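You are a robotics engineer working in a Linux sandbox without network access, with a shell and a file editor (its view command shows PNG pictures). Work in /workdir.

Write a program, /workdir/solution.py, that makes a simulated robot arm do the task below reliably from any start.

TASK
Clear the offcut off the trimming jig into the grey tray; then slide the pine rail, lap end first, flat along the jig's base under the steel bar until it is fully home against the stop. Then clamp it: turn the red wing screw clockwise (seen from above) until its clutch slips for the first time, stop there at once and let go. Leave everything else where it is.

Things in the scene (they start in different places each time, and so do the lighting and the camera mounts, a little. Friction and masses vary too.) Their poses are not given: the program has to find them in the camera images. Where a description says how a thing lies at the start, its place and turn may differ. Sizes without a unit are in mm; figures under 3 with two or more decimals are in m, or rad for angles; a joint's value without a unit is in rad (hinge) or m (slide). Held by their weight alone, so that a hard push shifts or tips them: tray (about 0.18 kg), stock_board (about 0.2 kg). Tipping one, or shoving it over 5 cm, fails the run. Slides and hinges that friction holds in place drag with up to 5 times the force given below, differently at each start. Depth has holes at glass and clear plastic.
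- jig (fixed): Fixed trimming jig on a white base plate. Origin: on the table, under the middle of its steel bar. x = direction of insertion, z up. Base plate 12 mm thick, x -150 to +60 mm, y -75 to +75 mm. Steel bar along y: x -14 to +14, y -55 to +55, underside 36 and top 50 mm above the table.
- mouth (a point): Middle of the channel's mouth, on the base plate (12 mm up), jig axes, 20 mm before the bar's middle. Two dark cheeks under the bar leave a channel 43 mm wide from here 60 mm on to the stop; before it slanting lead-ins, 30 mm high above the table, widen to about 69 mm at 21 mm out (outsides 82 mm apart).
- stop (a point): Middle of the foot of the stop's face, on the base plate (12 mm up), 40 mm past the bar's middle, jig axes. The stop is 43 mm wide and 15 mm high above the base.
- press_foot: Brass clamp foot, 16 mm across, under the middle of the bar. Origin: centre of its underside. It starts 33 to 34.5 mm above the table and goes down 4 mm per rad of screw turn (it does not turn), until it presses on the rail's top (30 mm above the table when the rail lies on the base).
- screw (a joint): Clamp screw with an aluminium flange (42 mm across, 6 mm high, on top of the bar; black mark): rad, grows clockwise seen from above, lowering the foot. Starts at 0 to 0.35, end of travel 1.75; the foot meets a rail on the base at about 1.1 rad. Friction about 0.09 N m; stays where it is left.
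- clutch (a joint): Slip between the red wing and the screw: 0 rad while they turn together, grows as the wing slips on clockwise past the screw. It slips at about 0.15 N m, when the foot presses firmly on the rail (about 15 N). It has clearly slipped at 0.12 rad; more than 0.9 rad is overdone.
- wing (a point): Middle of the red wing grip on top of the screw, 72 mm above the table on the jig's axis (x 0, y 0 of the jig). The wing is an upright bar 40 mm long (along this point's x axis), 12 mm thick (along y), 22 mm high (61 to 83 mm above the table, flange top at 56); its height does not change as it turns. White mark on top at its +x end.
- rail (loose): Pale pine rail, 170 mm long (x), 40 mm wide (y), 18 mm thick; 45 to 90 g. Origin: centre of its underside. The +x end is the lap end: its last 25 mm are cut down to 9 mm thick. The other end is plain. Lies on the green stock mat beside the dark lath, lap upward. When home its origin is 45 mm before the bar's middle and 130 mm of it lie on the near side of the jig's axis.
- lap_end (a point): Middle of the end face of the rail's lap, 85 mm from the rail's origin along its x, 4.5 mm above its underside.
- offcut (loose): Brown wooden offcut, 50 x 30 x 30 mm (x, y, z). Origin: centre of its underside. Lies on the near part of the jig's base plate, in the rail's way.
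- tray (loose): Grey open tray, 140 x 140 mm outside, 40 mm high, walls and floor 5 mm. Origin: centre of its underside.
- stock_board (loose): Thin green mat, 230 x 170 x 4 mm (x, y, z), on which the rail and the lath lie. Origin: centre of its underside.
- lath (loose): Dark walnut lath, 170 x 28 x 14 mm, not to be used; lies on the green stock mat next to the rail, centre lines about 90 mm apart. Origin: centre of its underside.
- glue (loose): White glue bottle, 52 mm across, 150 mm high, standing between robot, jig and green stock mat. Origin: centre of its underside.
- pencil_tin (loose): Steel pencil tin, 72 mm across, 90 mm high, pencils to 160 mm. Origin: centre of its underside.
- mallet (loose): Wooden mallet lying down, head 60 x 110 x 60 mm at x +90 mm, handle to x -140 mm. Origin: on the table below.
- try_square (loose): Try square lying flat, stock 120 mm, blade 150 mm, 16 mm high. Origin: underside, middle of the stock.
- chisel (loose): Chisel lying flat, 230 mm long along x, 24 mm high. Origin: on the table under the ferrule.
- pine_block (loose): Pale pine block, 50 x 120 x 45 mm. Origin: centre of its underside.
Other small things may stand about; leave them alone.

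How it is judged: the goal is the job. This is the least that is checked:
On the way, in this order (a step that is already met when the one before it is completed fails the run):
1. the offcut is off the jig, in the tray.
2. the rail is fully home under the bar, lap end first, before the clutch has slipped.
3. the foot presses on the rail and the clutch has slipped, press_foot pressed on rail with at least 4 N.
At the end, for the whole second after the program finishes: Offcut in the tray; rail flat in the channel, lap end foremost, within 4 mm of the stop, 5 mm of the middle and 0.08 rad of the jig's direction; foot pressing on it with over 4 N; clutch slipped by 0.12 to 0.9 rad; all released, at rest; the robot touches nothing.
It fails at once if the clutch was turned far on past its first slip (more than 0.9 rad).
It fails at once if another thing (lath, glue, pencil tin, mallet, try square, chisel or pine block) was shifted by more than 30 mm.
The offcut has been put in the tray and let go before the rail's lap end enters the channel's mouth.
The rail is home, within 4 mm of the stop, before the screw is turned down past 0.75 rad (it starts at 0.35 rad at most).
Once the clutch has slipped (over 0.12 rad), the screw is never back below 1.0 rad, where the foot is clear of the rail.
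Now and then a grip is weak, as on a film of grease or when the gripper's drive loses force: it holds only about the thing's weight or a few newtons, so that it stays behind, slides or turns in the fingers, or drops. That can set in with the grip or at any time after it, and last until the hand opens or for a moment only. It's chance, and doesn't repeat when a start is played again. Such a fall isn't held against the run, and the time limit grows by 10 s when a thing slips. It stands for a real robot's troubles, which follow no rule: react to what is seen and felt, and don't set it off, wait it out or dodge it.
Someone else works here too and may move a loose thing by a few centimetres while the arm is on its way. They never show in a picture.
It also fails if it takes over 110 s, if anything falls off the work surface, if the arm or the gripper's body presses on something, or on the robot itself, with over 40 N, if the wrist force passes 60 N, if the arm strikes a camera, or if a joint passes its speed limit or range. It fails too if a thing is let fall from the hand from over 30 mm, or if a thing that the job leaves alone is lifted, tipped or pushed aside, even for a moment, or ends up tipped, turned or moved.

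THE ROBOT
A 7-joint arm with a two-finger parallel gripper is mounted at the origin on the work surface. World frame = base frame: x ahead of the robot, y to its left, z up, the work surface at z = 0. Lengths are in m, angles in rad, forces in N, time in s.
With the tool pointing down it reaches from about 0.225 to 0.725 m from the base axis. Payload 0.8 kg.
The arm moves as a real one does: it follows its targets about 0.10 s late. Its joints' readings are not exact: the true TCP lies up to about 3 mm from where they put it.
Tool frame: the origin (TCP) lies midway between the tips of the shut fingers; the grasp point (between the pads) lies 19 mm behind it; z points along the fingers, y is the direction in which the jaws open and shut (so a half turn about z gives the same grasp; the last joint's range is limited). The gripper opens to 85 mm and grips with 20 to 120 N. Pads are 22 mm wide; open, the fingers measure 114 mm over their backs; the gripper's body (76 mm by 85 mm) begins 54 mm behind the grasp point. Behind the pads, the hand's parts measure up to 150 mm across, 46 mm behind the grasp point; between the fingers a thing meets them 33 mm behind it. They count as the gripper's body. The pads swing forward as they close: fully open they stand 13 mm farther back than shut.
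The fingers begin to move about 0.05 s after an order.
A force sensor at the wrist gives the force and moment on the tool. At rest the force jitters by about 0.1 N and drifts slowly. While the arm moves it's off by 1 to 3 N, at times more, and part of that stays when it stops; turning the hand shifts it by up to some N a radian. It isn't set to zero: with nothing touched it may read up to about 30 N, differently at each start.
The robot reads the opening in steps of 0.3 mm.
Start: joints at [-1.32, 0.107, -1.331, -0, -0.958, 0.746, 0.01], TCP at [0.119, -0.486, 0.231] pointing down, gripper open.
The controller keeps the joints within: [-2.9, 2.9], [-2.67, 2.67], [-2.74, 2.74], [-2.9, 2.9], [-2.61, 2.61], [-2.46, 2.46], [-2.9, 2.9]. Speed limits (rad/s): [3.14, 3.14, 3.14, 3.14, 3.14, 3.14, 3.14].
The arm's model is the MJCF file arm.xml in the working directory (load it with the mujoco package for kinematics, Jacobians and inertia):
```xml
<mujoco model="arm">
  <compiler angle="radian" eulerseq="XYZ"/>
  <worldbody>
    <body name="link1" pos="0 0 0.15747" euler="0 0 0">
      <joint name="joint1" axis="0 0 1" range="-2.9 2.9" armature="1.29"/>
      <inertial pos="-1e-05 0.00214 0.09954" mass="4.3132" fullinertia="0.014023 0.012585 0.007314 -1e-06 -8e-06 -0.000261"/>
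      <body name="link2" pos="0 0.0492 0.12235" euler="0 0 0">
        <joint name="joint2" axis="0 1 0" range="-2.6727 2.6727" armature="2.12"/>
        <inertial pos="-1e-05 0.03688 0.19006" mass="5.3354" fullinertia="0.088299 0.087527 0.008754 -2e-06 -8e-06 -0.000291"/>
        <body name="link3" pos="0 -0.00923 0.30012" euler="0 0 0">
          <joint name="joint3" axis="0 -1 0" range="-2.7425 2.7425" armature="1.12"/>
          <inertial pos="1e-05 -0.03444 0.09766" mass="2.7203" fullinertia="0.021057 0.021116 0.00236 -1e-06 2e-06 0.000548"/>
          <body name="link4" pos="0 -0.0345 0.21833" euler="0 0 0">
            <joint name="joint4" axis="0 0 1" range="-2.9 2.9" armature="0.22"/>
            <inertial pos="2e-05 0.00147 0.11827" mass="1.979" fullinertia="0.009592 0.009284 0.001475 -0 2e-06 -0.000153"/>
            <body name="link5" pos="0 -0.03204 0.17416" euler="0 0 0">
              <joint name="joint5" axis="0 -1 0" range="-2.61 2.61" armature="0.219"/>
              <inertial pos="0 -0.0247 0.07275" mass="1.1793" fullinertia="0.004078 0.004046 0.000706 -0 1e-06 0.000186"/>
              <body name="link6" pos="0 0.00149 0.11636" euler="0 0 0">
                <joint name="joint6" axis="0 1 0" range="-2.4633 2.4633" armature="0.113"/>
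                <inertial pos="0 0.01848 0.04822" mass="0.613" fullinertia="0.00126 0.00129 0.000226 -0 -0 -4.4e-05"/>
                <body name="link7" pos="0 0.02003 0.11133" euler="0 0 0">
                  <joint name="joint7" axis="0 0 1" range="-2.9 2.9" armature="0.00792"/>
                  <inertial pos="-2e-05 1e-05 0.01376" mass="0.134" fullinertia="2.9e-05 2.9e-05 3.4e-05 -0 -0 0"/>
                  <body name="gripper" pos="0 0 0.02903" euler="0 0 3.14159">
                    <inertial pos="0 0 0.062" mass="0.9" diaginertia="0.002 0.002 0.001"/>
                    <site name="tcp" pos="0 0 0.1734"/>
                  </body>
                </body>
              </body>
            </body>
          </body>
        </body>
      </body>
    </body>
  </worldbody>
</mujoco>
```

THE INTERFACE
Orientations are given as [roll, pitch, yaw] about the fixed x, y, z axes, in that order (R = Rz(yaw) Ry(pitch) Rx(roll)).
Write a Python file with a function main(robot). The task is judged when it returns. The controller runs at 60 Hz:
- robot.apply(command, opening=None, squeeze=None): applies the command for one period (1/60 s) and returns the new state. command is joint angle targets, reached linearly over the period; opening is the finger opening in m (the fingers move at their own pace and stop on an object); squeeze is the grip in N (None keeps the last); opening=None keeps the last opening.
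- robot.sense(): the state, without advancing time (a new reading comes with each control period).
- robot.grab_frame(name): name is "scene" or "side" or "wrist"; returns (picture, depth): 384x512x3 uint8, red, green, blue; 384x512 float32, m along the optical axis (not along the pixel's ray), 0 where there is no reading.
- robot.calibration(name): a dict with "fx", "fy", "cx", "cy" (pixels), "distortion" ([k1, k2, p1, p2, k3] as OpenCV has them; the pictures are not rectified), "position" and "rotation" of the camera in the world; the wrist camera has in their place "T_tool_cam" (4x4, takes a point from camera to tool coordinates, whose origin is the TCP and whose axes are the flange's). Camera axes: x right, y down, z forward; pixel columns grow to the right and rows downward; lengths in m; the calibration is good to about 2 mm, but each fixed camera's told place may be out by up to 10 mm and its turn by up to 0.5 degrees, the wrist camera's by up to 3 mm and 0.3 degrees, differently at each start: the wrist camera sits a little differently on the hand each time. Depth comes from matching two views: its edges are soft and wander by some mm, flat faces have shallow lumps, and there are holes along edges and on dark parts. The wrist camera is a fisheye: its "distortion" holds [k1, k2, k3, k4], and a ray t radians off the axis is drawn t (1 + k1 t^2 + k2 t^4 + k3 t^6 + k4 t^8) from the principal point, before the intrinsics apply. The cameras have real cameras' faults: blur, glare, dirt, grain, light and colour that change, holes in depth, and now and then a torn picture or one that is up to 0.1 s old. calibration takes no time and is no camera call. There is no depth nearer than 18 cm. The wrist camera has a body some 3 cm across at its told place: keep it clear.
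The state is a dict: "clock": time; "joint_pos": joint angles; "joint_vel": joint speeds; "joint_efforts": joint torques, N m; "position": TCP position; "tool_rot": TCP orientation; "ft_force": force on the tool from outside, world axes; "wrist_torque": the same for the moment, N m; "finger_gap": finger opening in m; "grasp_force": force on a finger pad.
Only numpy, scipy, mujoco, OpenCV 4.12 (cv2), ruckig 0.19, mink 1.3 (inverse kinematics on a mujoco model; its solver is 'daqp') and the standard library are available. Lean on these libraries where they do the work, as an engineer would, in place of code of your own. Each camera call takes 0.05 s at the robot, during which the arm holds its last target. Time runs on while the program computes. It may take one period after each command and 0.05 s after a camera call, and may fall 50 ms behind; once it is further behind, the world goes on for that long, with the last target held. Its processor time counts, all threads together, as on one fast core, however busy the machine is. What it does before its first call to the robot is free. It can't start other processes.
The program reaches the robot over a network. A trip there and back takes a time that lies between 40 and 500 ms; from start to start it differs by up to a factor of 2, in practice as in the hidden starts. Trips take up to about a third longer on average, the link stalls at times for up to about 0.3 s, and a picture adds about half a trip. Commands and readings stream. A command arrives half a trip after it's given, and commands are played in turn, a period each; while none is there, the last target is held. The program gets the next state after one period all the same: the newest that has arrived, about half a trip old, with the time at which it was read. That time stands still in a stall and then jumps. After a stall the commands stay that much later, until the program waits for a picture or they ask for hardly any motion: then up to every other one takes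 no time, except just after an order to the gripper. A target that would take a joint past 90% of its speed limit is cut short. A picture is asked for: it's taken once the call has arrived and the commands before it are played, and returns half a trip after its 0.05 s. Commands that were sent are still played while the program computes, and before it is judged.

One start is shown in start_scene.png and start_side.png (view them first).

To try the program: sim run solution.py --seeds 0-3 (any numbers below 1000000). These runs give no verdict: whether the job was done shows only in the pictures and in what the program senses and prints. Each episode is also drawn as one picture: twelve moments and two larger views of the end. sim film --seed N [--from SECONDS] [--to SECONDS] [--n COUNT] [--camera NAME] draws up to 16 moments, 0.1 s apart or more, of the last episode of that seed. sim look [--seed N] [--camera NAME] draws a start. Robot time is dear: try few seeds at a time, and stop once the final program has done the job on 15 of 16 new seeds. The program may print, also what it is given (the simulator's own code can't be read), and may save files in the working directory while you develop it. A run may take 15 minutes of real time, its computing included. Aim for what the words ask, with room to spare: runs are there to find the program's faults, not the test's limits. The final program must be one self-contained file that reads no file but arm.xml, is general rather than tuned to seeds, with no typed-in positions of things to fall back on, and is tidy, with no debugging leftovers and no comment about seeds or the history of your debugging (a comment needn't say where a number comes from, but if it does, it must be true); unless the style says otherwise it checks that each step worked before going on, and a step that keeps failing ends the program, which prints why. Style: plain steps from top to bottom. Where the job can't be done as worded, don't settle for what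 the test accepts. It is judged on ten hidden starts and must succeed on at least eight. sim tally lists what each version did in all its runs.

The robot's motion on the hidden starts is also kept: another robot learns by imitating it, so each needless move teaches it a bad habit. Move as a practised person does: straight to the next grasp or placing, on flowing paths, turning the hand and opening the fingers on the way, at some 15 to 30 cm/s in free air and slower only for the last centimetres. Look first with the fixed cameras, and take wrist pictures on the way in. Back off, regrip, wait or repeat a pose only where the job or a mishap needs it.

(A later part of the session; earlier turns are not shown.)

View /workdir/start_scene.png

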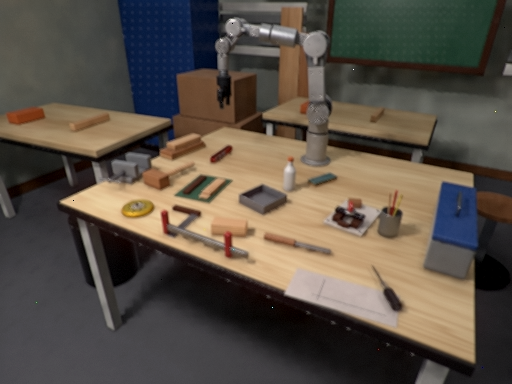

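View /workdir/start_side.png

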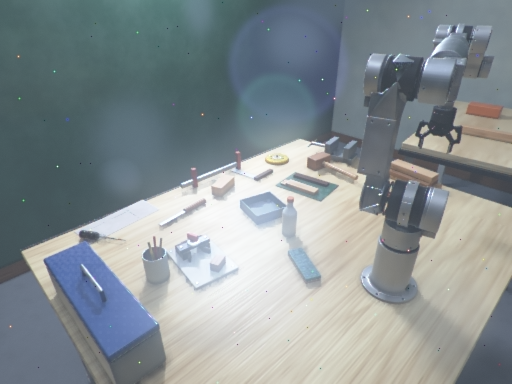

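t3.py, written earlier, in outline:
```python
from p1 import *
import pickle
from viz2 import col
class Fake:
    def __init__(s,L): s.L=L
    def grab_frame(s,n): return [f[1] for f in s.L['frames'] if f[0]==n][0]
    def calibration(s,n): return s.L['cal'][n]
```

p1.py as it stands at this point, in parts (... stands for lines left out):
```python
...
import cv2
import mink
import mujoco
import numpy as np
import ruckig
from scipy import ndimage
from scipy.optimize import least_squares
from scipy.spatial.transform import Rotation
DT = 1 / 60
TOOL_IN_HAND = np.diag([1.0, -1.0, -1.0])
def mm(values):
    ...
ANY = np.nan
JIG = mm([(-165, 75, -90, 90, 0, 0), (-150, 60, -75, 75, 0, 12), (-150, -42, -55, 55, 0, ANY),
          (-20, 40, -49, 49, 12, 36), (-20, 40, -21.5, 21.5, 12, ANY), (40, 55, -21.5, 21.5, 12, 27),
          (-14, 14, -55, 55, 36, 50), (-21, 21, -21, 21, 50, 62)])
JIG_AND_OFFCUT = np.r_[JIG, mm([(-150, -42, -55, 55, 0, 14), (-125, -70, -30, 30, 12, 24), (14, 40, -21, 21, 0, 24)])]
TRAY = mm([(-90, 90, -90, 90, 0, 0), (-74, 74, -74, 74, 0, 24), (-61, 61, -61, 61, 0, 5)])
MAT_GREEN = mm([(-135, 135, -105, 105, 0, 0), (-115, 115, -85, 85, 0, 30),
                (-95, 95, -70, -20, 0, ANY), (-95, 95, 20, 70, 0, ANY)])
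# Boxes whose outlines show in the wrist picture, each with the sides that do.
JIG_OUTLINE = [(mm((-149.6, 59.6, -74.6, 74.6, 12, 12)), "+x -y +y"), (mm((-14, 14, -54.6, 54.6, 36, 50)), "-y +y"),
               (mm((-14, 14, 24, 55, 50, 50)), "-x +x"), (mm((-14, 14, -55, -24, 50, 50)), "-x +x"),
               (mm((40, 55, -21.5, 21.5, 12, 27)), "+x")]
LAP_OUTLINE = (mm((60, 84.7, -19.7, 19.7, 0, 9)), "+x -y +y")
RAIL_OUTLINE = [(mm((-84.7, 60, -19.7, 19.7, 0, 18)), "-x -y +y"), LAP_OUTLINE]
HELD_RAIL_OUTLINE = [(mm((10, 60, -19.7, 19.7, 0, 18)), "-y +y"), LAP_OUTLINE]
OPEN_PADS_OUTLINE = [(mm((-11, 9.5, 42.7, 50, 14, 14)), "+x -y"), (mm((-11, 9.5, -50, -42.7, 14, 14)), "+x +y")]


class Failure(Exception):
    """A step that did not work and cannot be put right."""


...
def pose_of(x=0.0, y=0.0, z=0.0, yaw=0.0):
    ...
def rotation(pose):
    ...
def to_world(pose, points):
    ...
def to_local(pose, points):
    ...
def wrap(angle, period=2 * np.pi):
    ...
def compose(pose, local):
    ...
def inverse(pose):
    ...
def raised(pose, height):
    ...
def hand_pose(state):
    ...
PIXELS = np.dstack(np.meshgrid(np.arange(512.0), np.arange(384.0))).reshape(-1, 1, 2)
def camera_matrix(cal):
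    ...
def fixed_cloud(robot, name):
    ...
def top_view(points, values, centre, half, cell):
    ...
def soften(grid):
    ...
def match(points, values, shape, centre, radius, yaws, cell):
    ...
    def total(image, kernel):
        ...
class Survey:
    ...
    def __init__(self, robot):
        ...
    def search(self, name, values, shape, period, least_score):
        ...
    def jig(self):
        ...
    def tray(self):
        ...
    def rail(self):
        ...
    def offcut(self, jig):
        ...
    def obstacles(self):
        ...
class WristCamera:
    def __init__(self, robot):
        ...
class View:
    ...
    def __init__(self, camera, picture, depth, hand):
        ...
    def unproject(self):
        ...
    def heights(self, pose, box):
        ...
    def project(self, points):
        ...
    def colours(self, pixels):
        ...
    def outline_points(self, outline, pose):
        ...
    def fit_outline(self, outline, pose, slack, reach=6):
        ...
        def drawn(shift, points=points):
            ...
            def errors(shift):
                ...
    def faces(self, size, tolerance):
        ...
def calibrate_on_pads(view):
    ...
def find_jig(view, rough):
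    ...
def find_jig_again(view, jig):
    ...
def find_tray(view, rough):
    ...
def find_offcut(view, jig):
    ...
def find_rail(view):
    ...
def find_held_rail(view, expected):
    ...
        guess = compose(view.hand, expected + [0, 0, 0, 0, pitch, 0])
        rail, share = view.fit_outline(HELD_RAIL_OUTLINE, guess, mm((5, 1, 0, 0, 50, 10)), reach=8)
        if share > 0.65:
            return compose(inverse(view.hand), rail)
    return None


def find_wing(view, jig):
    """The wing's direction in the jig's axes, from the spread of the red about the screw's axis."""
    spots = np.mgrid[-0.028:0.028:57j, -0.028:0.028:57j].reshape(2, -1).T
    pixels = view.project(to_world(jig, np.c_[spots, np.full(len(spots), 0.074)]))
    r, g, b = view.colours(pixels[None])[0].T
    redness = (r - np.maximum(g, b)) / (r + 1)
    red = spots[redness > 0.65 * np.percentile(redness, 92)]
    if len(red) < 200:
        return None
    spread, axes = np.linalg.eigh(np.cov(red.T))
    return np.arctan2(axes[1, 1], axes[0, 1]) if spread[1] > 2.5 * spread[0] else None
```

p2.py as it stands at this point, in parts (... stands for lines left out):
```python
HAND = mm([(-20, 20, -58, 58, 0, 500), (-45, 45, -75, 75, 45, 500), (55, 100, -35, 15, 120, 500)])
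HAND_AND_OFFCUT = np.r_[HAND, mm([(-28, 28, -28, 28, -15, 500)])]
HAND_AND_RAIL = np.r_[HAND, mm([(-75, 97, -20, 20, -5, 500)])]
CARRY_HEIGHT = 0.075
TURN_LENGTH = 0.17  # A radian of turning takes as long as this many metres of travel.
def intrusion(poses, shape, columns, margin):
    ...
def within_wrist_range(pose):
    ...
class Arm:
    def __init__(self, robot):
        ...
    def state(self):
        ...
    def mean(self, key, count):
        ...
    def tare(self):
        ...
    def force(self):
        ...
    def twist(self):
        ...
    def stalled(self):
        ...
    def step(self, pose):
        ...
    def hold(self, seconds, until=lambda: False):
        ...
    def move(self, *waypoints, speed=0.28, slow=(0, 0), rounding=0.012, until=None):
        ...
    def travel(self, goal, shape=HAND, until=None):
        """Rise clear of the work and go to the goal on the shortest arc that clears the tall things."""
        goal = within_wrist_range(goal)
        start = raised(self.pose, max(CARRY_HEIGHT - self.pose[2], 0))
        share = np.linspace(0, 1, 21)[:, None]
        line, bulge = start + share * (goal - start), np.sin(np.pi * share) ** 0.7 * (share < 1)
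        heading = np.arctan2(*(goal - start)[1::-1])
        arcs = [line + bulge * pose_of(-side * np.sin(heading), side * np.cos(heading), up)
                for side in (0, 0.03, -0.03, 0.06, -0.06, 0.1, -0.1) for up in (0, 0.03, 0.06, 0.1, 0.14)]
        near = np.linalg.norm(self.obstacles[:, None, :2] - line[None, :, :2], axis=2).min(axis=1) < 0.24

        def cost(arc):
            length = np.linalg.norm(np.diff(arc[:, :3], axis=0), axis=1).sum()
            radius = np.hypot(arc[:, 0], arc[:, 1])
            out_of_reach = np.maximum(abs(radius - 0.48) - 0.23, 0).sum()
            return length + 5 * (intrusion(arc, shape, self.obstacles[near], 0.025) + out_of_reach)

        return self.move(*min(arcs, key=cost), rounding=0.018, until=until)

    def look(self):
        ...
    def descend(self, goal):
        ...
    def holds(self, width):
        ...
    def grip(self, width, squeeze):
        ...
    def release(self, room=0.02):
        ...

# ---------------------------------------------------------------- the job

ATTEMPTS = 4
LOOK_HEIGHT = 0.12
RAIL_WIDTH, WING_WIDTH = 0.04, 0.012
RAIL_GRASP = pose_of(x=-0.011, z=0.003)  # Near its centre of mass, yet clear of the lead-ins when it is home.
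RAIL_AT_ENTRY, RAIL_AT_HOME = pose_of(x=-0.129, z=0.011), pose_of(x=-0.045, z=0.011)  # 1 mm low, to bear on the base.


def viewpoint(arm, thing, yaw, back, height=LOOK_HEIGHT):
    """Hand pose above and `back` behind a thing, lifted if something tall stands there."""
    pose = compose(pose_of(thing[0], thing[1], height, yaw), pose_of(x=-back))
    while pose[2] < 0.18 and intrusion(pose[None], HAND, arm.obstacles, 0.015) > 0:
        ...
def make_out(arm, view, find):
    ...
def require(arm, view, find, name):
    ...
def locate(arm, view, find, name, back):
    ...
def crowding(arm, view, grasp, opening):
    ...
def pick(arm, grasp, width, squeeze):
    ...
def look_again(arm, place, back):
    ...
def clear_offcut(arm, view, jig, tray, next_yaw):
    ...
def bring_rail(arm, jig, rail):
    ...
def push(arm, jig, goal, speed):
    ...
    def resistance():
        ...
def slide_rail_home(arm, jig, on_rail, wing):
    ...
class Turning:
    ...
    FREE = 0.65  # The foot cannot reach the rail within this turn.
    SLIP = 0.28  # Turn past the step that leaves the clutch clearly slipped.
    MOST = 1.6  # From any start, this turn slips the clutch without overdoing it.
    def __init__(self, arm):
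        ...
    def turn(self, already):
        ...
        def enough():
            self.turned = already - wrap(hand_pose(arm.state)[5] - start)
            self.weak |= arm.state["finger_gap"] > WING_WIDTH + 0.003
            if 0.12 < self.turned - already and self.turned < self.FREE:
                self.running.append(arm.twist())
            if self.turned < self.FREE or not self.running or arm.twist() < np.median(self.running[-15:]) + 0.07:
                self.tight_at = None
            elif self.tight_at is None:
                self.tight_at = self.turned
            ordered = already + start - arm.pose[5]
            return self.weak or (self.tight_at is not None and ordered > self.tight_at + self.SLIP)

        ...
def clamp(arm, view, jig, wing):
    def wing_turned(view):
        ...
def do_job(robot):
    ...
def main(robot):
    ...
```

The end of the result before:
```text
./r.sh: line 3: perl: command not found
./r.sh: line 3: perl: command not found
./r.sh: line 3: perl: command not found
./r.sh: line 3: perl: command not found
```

```bash
cd /workdir; cat > r.sh <<'E'
#!/bin/bash
cat p1.py p2.py > solution.py; cat solution.py tail.py > dbg.py
for s in "$@"; do sim run dbg.py --seeds $s > data/out$s.txt; python -c "
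import re,sys
t=open('data/out$s.txt').read()
t=re.sub(r'\n +(match|fit_outline) ',lambda m:' |'+m[1][0]+' ',t); t=re.sub(r'array|np.float64|\(forces.*?\)|1 run\n','',t); print(re.sub(' +',' ',t),end='')"; mv data/log_* data/L$s.pkl; done
E
sim tally; ls data pics; ./r.sh 1 3
```

```text
version 1, grab.py: 1 runs, on seeds 0; peak wrist force 0 N, highest fall 0 mm, largest shift of a thing to be left alone 0 mm
version 2, grab.py: 11 runs, on seeds 1-11; peak wrist force 0 N, highest fall 0 mm, largest shift of a thing to be left alone 0 mm
version 3, survey.py: 3 runs, on seeds 0-2; peak wrist force 4 N, highest fall 0 mm, largest shift of a thing to be left alone 0 mm
version 4, dbg.py: 2 runs, on seeds 0,2; peak wrist force 19 N, highest fall 1 mm, largest shift of a thing to be left alone 0 mm
version 5, dbg.py: 4 runs, on seeds 1,3-5; peak wrist force 19 N, highest fall 0 mm, largest shift of a thing to be left alone 0 mm
The program as it stands hasn't run.
data:
L0.pkl
L1.pkl
L2.pkl
L3.pkl
L4.pkl
L5.pkl
s0.pkl
s1.pkl
s10.pkl
s11.pkl
s2.pkl
s3.pkl
s4.pkl
s5.pkl
s6.pkl
s7.pkl
s8.pkl
s9.pkl
v0.pkl
v1.pkl
v2.pkl

pics:
film_15_0.png
film_15_1.png
film_15_2.png
film_16_0.png
film_17_2.png
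film_18_1.png
film_19_3.png
film_1_0.png
film_20_4.png
film_21_5.png
look_1.png
look_2.png
look_3.png
look_4.png
look_5.png
look_6.png
look_7.png
seed 1: ran (5.48 s, 0.42 s of it while the program computed)
 peaks : {'wrist_N': 1.27, 'joint_speed': 0.19}
 printed: |m 0.88 |m 0.82 |m 0.6 |m 0.54 |m 0.7 |m 0.71 |f 0.94 |m 0.95 |f 0.95
 find_jig_again [ 0.4884 -0.29 -0.0011 0. 0. -0.2483]
 find_wing None
 find_wing None
 Stopped: the wrist camera does not show the wing.
seed 1 drawn, picture: /workdir/pics/film_22_1.png
seed 3: ran (29.58 s, 0.62 s of it while the program computed)
 peaks : {'wrist_N': 17.14, 'joint_speed': 0.51}; upsets: ['tray was moved 25 mm at 5.9 s']
 printed: |m 0.87 |m 0.85 |m 0.59 |m 0.58 |m 0.81 |m 0.83 |f 1.0 |m 0.95 |f 0.9
 find_jig_again [ 0.5329 -0.2247 -0.0013 0. 0. 0.0494]
 find_wing -2.4578317439025863
 find_offcut (([ 0.4271, -0.2357, 0.0407, 0. , 0. , 2.2318]), ([0.05, 0.03, 0.03])) |m 0.81
 find_tray [ 0.6 0.045 -0.0012 0. 0. 0.24 ] |f 1.0
 find_rail [ 0.4994 0.302 0.002 0. 0. -0.336 ] |f 0.91
 find_held_rail [ 0.0111 -0.0002 -0.003 0. -0.0301 0.0001]
 push 0.006463337755100384 |f 0.85
 find_jig_again [ 0.5327 -0.2246 -0.0012 0. 0. 0.0524]
 find_wing -2.420406798247294 |f 0.76
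 find_jig_again [ 0.5324 -0.2249 -0.002 0. 0. 0.0504]
 find_wing 2.24919394832337
 The wing was turned 1.61 rad; the clutch slipped from 1.23 rad.
 Done.
seed 3 drawn, picture: /workdir/pics/film_23_3.png
```

```bash
cd /workdir; cat > t5.py <<'E'
from t3 import *
import sys
rows=[]
for seed in sys.argv[1:]:
    L,V=views(seed); S=Survey(Fake(L)); calibrate_on_pads(V[0]); j=find_jig(V[0],S.jig()); row=[]
    for v in ([V[0]]+V[-2:] if len(V)>2 else V+V[:1]):
        v.unproject(); J=find_jig_again(v,j); 
        if J is None: J=j
        spots = np.mgrid[-0.028:0.028:57j, -0.028:0.028:57j].reshape(2, -1).T
        c=v.colours(v.project(to_world(J, np.c_[spots, np.full(len(spots), 0.074)]))[None])[0]; r,g,b=c.T; red=(r - np.maximum(g, b)) / (r + 1)
        row+=[cv2.resize((c**2).reshape(57,57,3)[::-1,::-1,::-1].astype('u1'),(285,285)),cv2.resize(col(red.reshape(57,57)[::-1,::-1],0,.7),(285,285))]
        print(seed,len(V),J,find_wing(v,J))
    rows.append(np.hstack(row))
cv2.imwrite('o0.png',np.vstack(rows))
E
python t5.py 1 3 4 5 0; python pl.py 3
```

View /workdir/o0.png

View /workdir/pl3.png

```text
1 2 [ 0.4884 -0.29   -0.0011  0.      0.     -0.2484] None
1 2 [ 0.4883 -0.2898 -0.0009  0.      0.     -0.2461] None
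1 2 [ 0.4884 -0.29   -0.0011  0.      0.     -0.2484] None
3 6 [ 0.5329 -0.2247 -0.0013  0.      0.      0.0495] -2.456543630398555
3 6 [ 0.5327 -0.2246 -0.0012  0.      0.      0.0524] -2.420406798247294
3 6 [ 0.5324 -0.2249 -0.002   0.      0.      0.0506] 2.247849473515883
4 6 [ 0.5616 -0.2627 -0.002   0.      0.     -0.1272] -2.59668792506214
4 6 [ 0.5615 -0.2632 -0.0022  0.      0.     -0.1265] -2.6150758640908913
4 6 [ 0.561  -0.2632 -0.0029  0.      0.     -0.1309] 2.343342272408464
5 2 [ 0.543  -0.2613 -0.0033  0.      0.     -0.1296] None
5 2 [ 0.5429 -0.2612 -0.003   0.      0.     -0.1284] None
5 2 [ 0.543  -0.2613 -0.0033  0.      0.     -0.1296] None
0 6 [ 0.6105  0.2417 -0.0013  0.      0.     -0.2885] -2.833601020758778
0 6 [ 0.6092  0.2406 -0.0029  0.      0.     -0.2823] -2.850475798941149
0 6 [ 0.6091  0.2394 -0.003   0.      0.     -0.288 ] 1.9920834848617233
```

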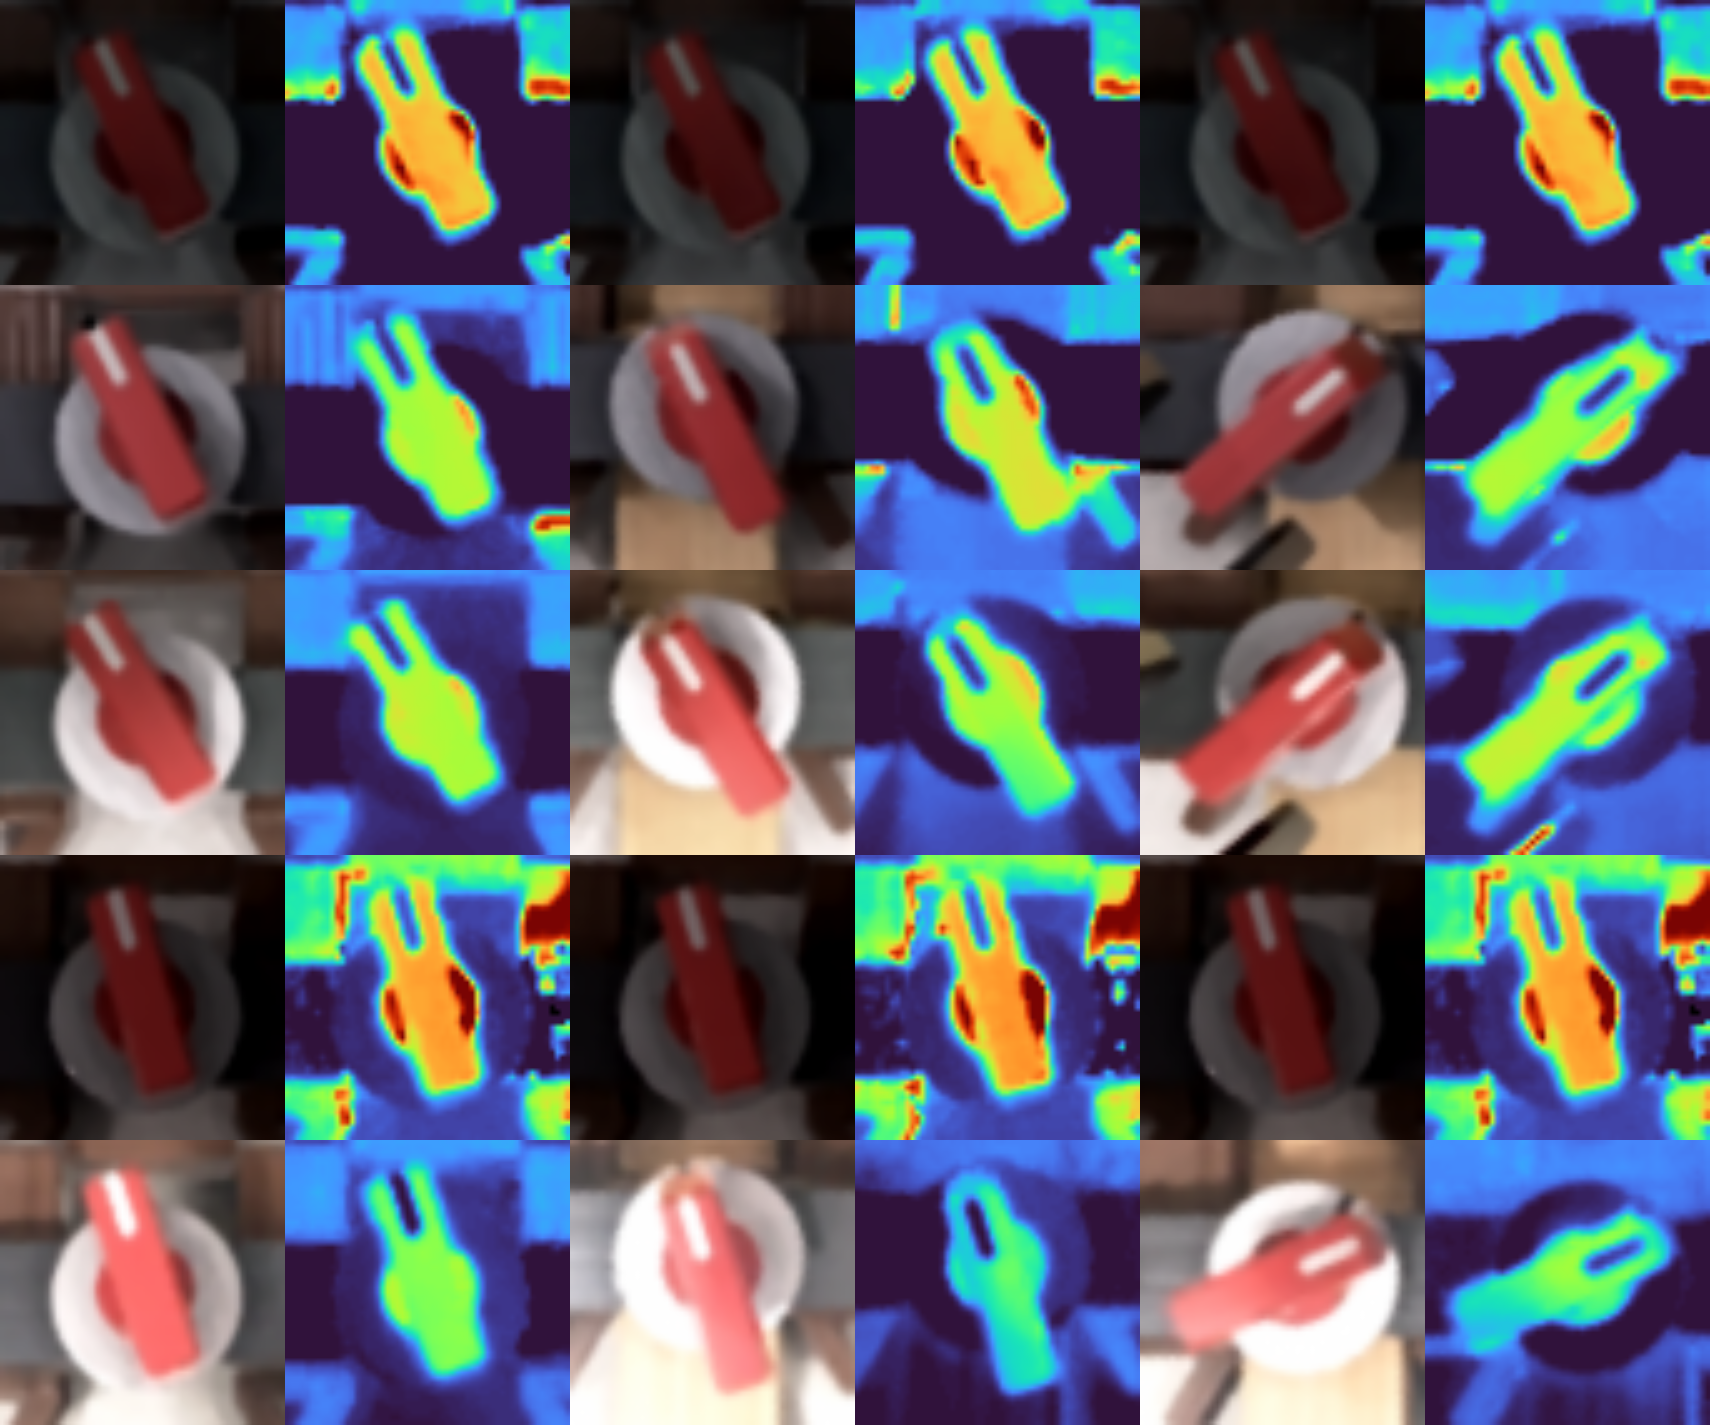

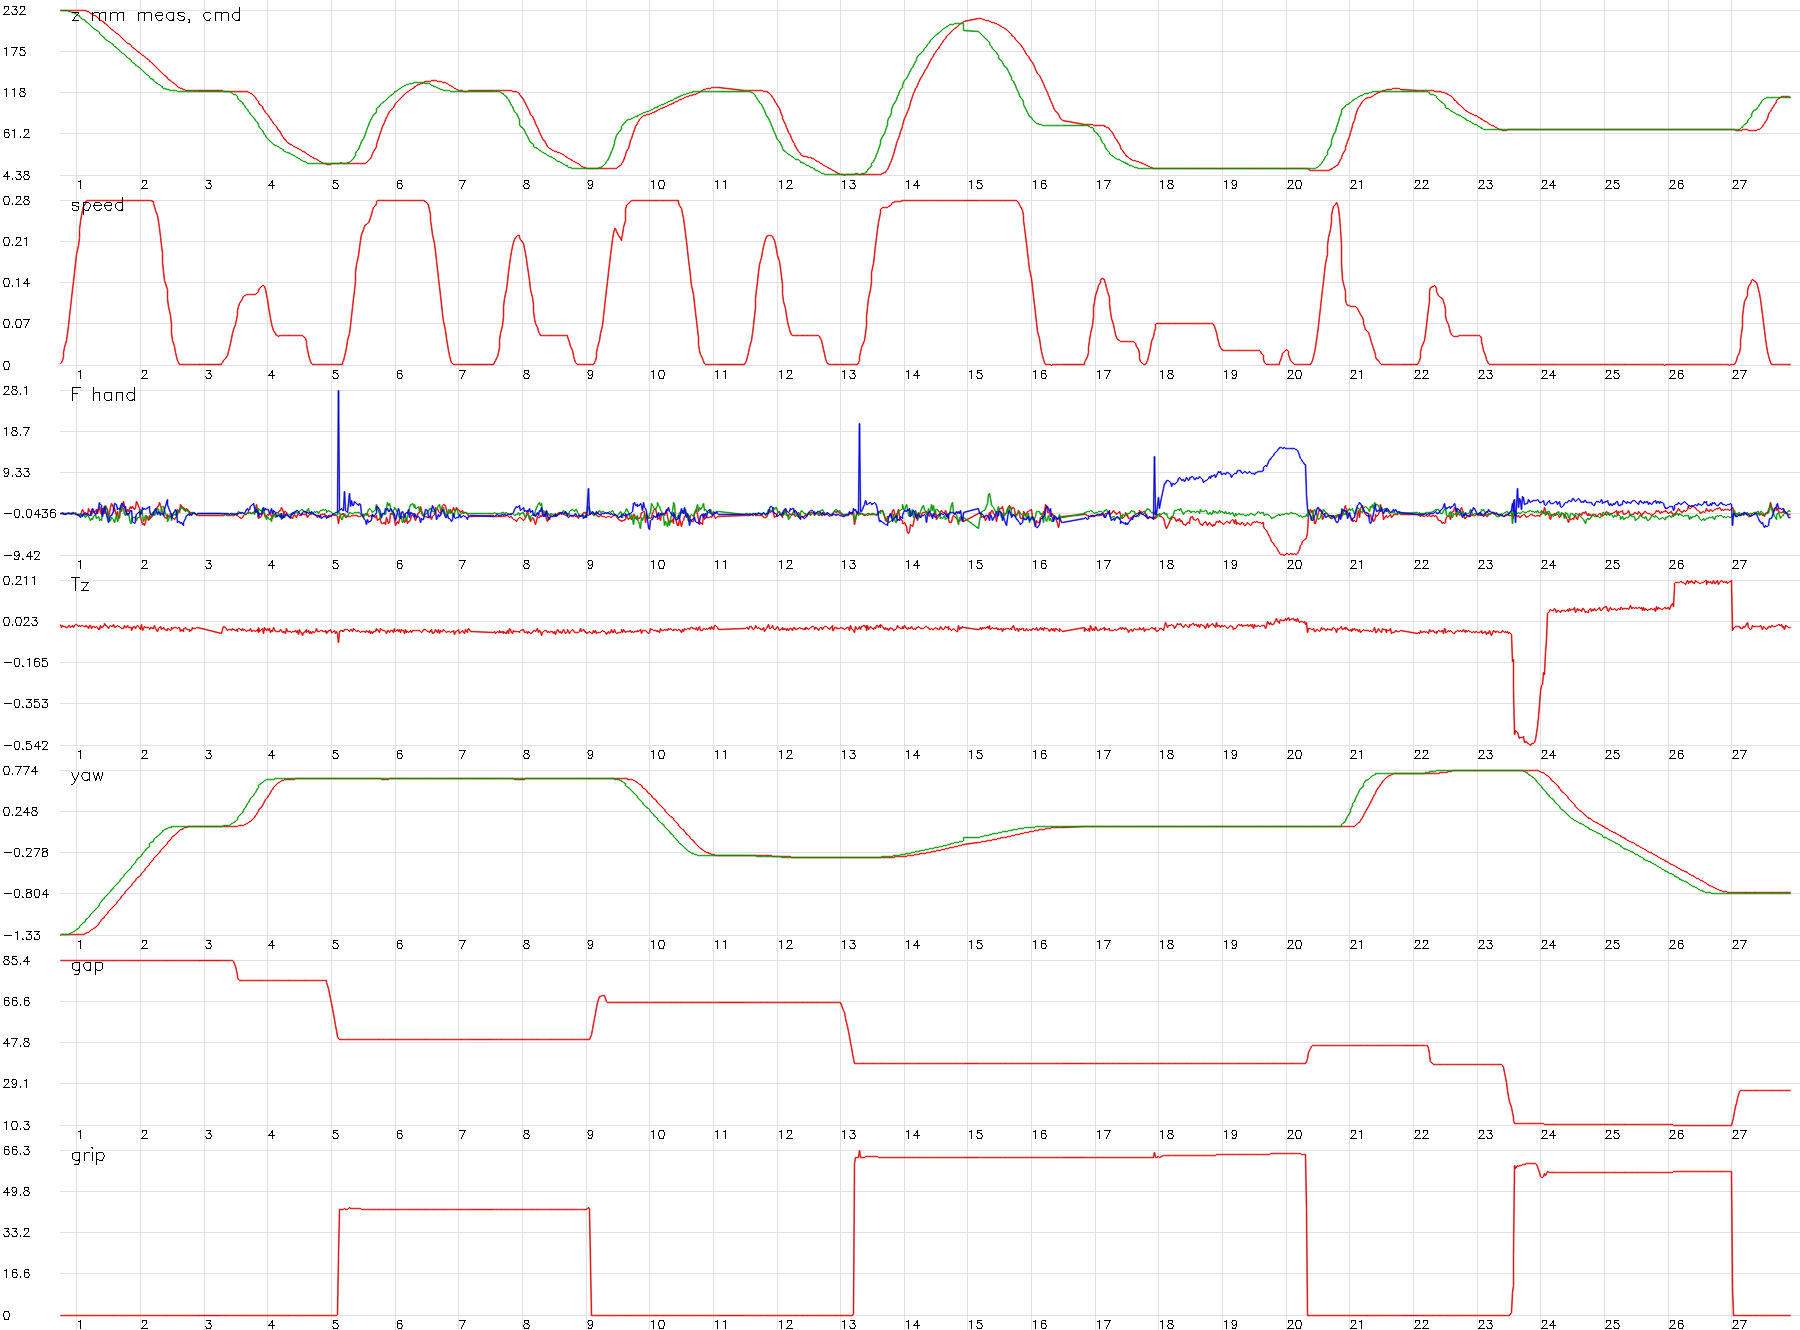

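```bash
cd /workdir; cat > ed.py <<'E'
class F:
    def __init__(s,n): s.n=n; s.s=open(n).read()
    def __call__(s,a,b):
        assert a in s.s,a
        s.s=s.s.replace(a,b); open(s.n,'w').write(s.s)
    def span(s,a,b,new):
        i=s.s.index(a); j=s.s.index(b,i) if b else len(s.s); s.s=s.s[:i]+new+s.s[j:]; open(s.n,'w').write(s.s)
E
python - <<'E'
from ed import F
p=F('p1.py')
p.span('def find_wing',None,'''def find_wing(view, jig):
    """The wing's direction in the jig's axes, up to a half turn: where its ends are reddest, then by its sides."""
    ends = mm([(x, y, z) for x in (-18, -16, -14, 14, 16, 18) for y in (-4.5, -3, 3, 4.5) for z in (63, 83)])
    yaws = np.arange(0, np.pi, 0.04)
    pixels = view.project(to_world(jig, np.vstack([to_world(pose_of(yaw=yaw), ends) for yaw in yaws])))
    r, g, b = view.colours(pixels.reshape(len(yaws), -1, 2)).transpose(2, 0, 1)
    redness = (r - np.maximum(g, b)).mean(axis=1)
    if redness.max() < np.median(redness) + 0.7:
        return None
    rough = compose(jig, pose_of(yaw=yaws[redness.argmax()]))
    wing, share = view.fit_outline(WING_OUTLINE, rough, mm((0, 1, 0, 0, 0, 100)), reach=3)
    return (wing if share > 0.5 else rough)[5] - jig[5]
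''')
p('OPEN_PADS_OUTLINE = ','WING_OUTLINE = [(mm((x, x + 10, -6, 6, 61, 83)), "-y +y") for x in (-20, 10)]\nOPEN_PADS_OUTLINE = ')
q=F('p2.py')
q("for side in (0, 0.03, -0.03, 0.06, -0.06, 0.1, -0.1) for up in (0, 0.03, 0.06, 0.1, 0.14)]","for side in np.linspace(-0.18, 0.18, 13) for up in (0, 0.04, 0.08, 0.13)]")
q(".min(axis=1) < 0.24",".min(axis=1) < 0.3")
q("            return length + 5 *","            load_height = 0 if shape is HAND else 1.5 * arc[:, 2].max()\n            return length + load_height + 5 *")
q("RAIL_AT_ENTRY, RAIL_AT_HOME = pose_of(x=-0.129, z=0.011), pose_of(x=-0.045, z=0.011)  # 1 mm low, to bear on the base.","RAIL_AT_ENTRY, RAIL_AT_HOME = pose_of(x=-0.129, z=0.012), pose_of(x=-0.045, z=0.012)")
q.span("            if 0.12 < self.turned","            ordered =",'''            step = arm.twist() - np.median(self.running[-30:]) if self.running else 0.0
            if self.turned - already > 0.12 and (self.turned < self.FREE or (self.running and step < 0.02)):
                self.running.append(arm.twist())
            if self.turned < self.FREE or step < 0.045:
                self.tight_at = None
            elif self.tight_at is None:
                self.tight_at = self.turned
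''')
E
sed -i 's/print(seed,len(V),J,find_wing(v,J))/print(seed,len(V),J,wrap(find_wing(v,J),np.pi),wrap(v.hand[5]-J[5]))/' t5.py;  python t5.py 1 3 4 5 0 2; ./r.sh 1 5 6 7
```

```text
1 2 [ 0.4884 -0.29   -0.0011  0.      0.     -0.2484] 0.42587925497059786 0.00652324190963105
1 2 [ 0.4883 -0.2898 -0.0009  0.      0.     -0.2461] 0.4306935584275191 0.00423806908462554
1 2 [ 0.4884 -0.29   -0.0011  0.      0.     -0.2484] 0.42587925497059786 0.00652324190963105
3 6 [ 0.5329 -0.2247 -0.0013  0.      0.      0.0495] 0.48029218643298854 0.008667292133329507
3 6 [ 0.5327 -0.2246 -0.0012  0.      0.      0.0524] 0.47084721969854204 0.6811378853732784
3 6 [ 0.5324 -0.2249 -0.002   0.      0.      0.0506] -0.8615926535897929 -0.8450816778607697
4 6 [ 0.5616 -0.2627 -0.002   0.      0.     -0.1272] 0.5580945575498859 0.03522458040172616
4 6 [ 0.5615 -0.2632 -0.0022  0.      0.     -0.1265] 0.5417208389707184 0.5453271529648855
4 6 [ 0.561  -0.2632 -0.0029  0.      0.     -0.1309] -0.8507644225142994 -0.8876779538875512
5 2 [ 0.543  -0.2613 -0.0033  0.      0.     -0.1296] 0.2847322593162027 -0.11220958915767554
5 2 [ 0.5429 -0.2612 -0.003   0.      0.     -0.1284] 0.2810179964768831 -0.1134101605245994
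5 2 [ 0.543  -0.2613 -0.0033  0.      0.     -0.1296] 0.2847322593162027 -0.11220958915767554
0 6 [ 0.6105  0.2417 -0.0013  0.      0.     -0.2885] 0.3287811467813482 0.04715138061931201
0 6 [ 0.6092  0.2406 -0.0029  0.      0.     -0.2823] 0.310107139787553 0.303365991483282
0 6 [ 0.6091  0.2394 -0.003   0.      0.     -0.288 ] -1.1190280460478657 -1.2023388499135328
2 6 [ 0.6193  0.2204 -0.0014  0.      0.     -0.2435] 0.5847567772793081 0.0018302992002863228
2 6 [ 0.6184  0.2205 -0.0028  0.      0.     -0.2435] 0.5889800975591646 0.5878399675459001
2 6 [ 0.6175  0.2203 -0.0013  0.      0.     -0.2437] -0.912304152257569 -0.9352336164104678
seed 1: ran (30.02 s, 0.58 s of it while the program computed)
 peaks : {'wrist_N': 17.31, 'joint_speed': 0.44}
 printed: |m 0.88 |m 0.82 |m 0.6 |m 0.54 |m 0.7 |m 0.71 |f 0.94 |m 0.95 |f 0.95
 find_jig_again [ 0.4883 -0.2901 -0.0011 0. 0. -0.2473] |f 0.67
 find_wing 0.42026242717463747
 find_offcut (([ 0.3888, -0.2687, 0.0409, 0. , 0. , 0.4182]), ([0.05, 0.03, 0.03])) |m 0.78
 find_tray [ 0.535 -0.065 -0.0015 0. 0. 0.11 ] |f 1.0
 find_rail [ 0.6022 0.2278 0.0025 0. 0. -0.22 ] |f 0.95
 find_held_rail [ 0.0109 -0.0001 -0.003 -0. -0.0175 -0.0021]
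 push 0.006328956124556255 |f 0.88
 find_jig_again [ 0.4884 -0.2901 -0.0013 0. 0. -0.2454] |f 0.5
 find_wing 0.44 |f 0.76
 find_jig_again [ 0.4879 -0.291 -0.0013 0. 0. -0.248 ] |f 0.5
 find_wing 2.36
 The wing was turned 1.22 rad; the clutch slipped from 0.99 rad.
 Done.
seed 1 drawn, picture: /workdir/pics/film_24_1.png
seed 5: ran (29.14 s, 0.42 s of it while the program computed)
 peaks : {'wrist_N': 17.28, 'joint_speed': 0.45}
 printed: |m 0.88 |m 0.84 |m 0.56 |m 0.57 |m 0.8 |m 0.8 |f 1.0 |m 0.95 |f 0.92
 find_jig_again [ 0.5428 -0.2615 -0.0033 0. 0. -0.1302] |f 0.79
 find_wing 0.3052872481922063
 find_offcut (([ 0.444 , -0.2375, 0.0389, 0. , 0. , 3.0703]), ([0.05, 0.03, 0.03])) |m 0.77
 find_tray [ 0.62 0.02 -0.0034 0. 0. 0.11 ] |f 0.99
 find_rail [ 0.5923 0.2251 -0.0005 0. 0. -0.3281] |f 0.95
 find_held_rail [ 0.0109 -0.0003 -0.003 0. 0.0779 0.0044]
 The rail has shifted in the fingers: letting it lie flat and gripping again.
 push 0.011585190188525937 |f 0.83
 find_jig_again [ 0.5427 -0.261 -0.0034 0. 0. -0.1277] |f 0.62
 find_wing 0.301667502385333 |f 0.69
 find_jig_again [ 0.5416 -0.2611 -0.0039 0. 0. -0.128 ] |f 0.75
 find_wing 2.3334144184580996
 The wing was turned 1.11 rad; the clutch slipped from 0.84 rad.
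 Done.
seed 5 drawn, picture: /workdir/pics/film_25_5.png
seed 6: ran (30.91 s, 0.47 s of it while the program computed)
 peaks : {'wrist_N': 18.95, 'joint_speed': 0.5}
 printed: |m 0.87 |m 0.85 |m 0.57 |m 0.65 |m 0.69 |m 0.68 |f 1.0 |m 0.95 |f 0.93
 find_jig_again [ 0.474 0.1917 -0.0015 0. 0. -0.0705] |f 0.88
 find_wing 0.46838506950430897
 find_offcut (([0.3866, 0.2008, 0.0406, 0. , 0. , 1.4711]), ([0.05, 0.03, 0.03])) |m 0.76
 find_tray [ 0.645 0.02 -0.0014 0. 0. 0.11 ] |f 1.0
 find_rail [ 0.5877 -0.1854 -0.0003 0. 0. 0.1056] |f 1.0
 find_held_rail [ 0.0123 0.0001 -0.003 -0. -0.0792 -0.0038]
 The rail has shifted in the fingers: letting it lie flat and gripping again.
 push 0.00695467291081128 |f 0.89
 find_jig_again [ 0.4728 0.1916 -0.0022 0. 0. -0.0692] |f 0.92
 find_wing 0.44657573469048195 |f 0.73
 find_jig_again [ 0.4726 0.191 -0.0022 0. 0. -0.0703] |f 0.75
 find_wing 2.2402854980677347
 The wing was turned 1.35 rad; the clutch slipped from 1.00 rad.
 Done.
seed 6 drawn, picture: /workdir/pics/film_26_6.png
seed 7: ran (31.12 s, 0.5 s of it while the program computed)
 peaks : {'wrist_N': 33.05, 'joint_speed': 0.41}
 printed: |m 0.81 |m 0.78 |m 0.49 |m 0.51 |m 0.72 |m 0.72 |f 1.0 |m 0.95 |f 0.99
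 find_jig_again [ 0.5262 -0.3356 -0.001 0. 0. -0.1576] |f 0.83
 find_wing 0.2927529725898683
 find_offcut (([ 0.4394, -0.3141, 0.0411, 0. , 0. , 2.1225]), ([0.05, 0.03, 0.03])) |m 0.77
 find_tray [ 0.6 -0.025 -0.0013 0. 0. -0.28 ] |f 1.0
 find_rail [0.5025 0.1599 0.0011 0. 0. 0.3771] |f 0.98
 find_held_rail [ 0.0123 0.0006 -0.003 0. -0.0264 -0.009 ]
 push None
 The rail is not surely home: gripping it again.
 push 0.03932622735215756 |f 0.86
 find_jig_again [ 0.5262 -0.3363 -0.0013 0. 0. -0.158 ] |f 0.92
 find_wing 0.3021503444326318 |f 0.81
 find_jig_again [ 0.5258 -0.3361 -0.0019 0. 0. -0.1601] |f 0.5
 find_wing 2.32
 The wing was turned 1.12 rad; the clutch slipped from 0.85 rad.
 Done.
seed 7 drawn, picture: /workdir/pics/film_27_7.png
```

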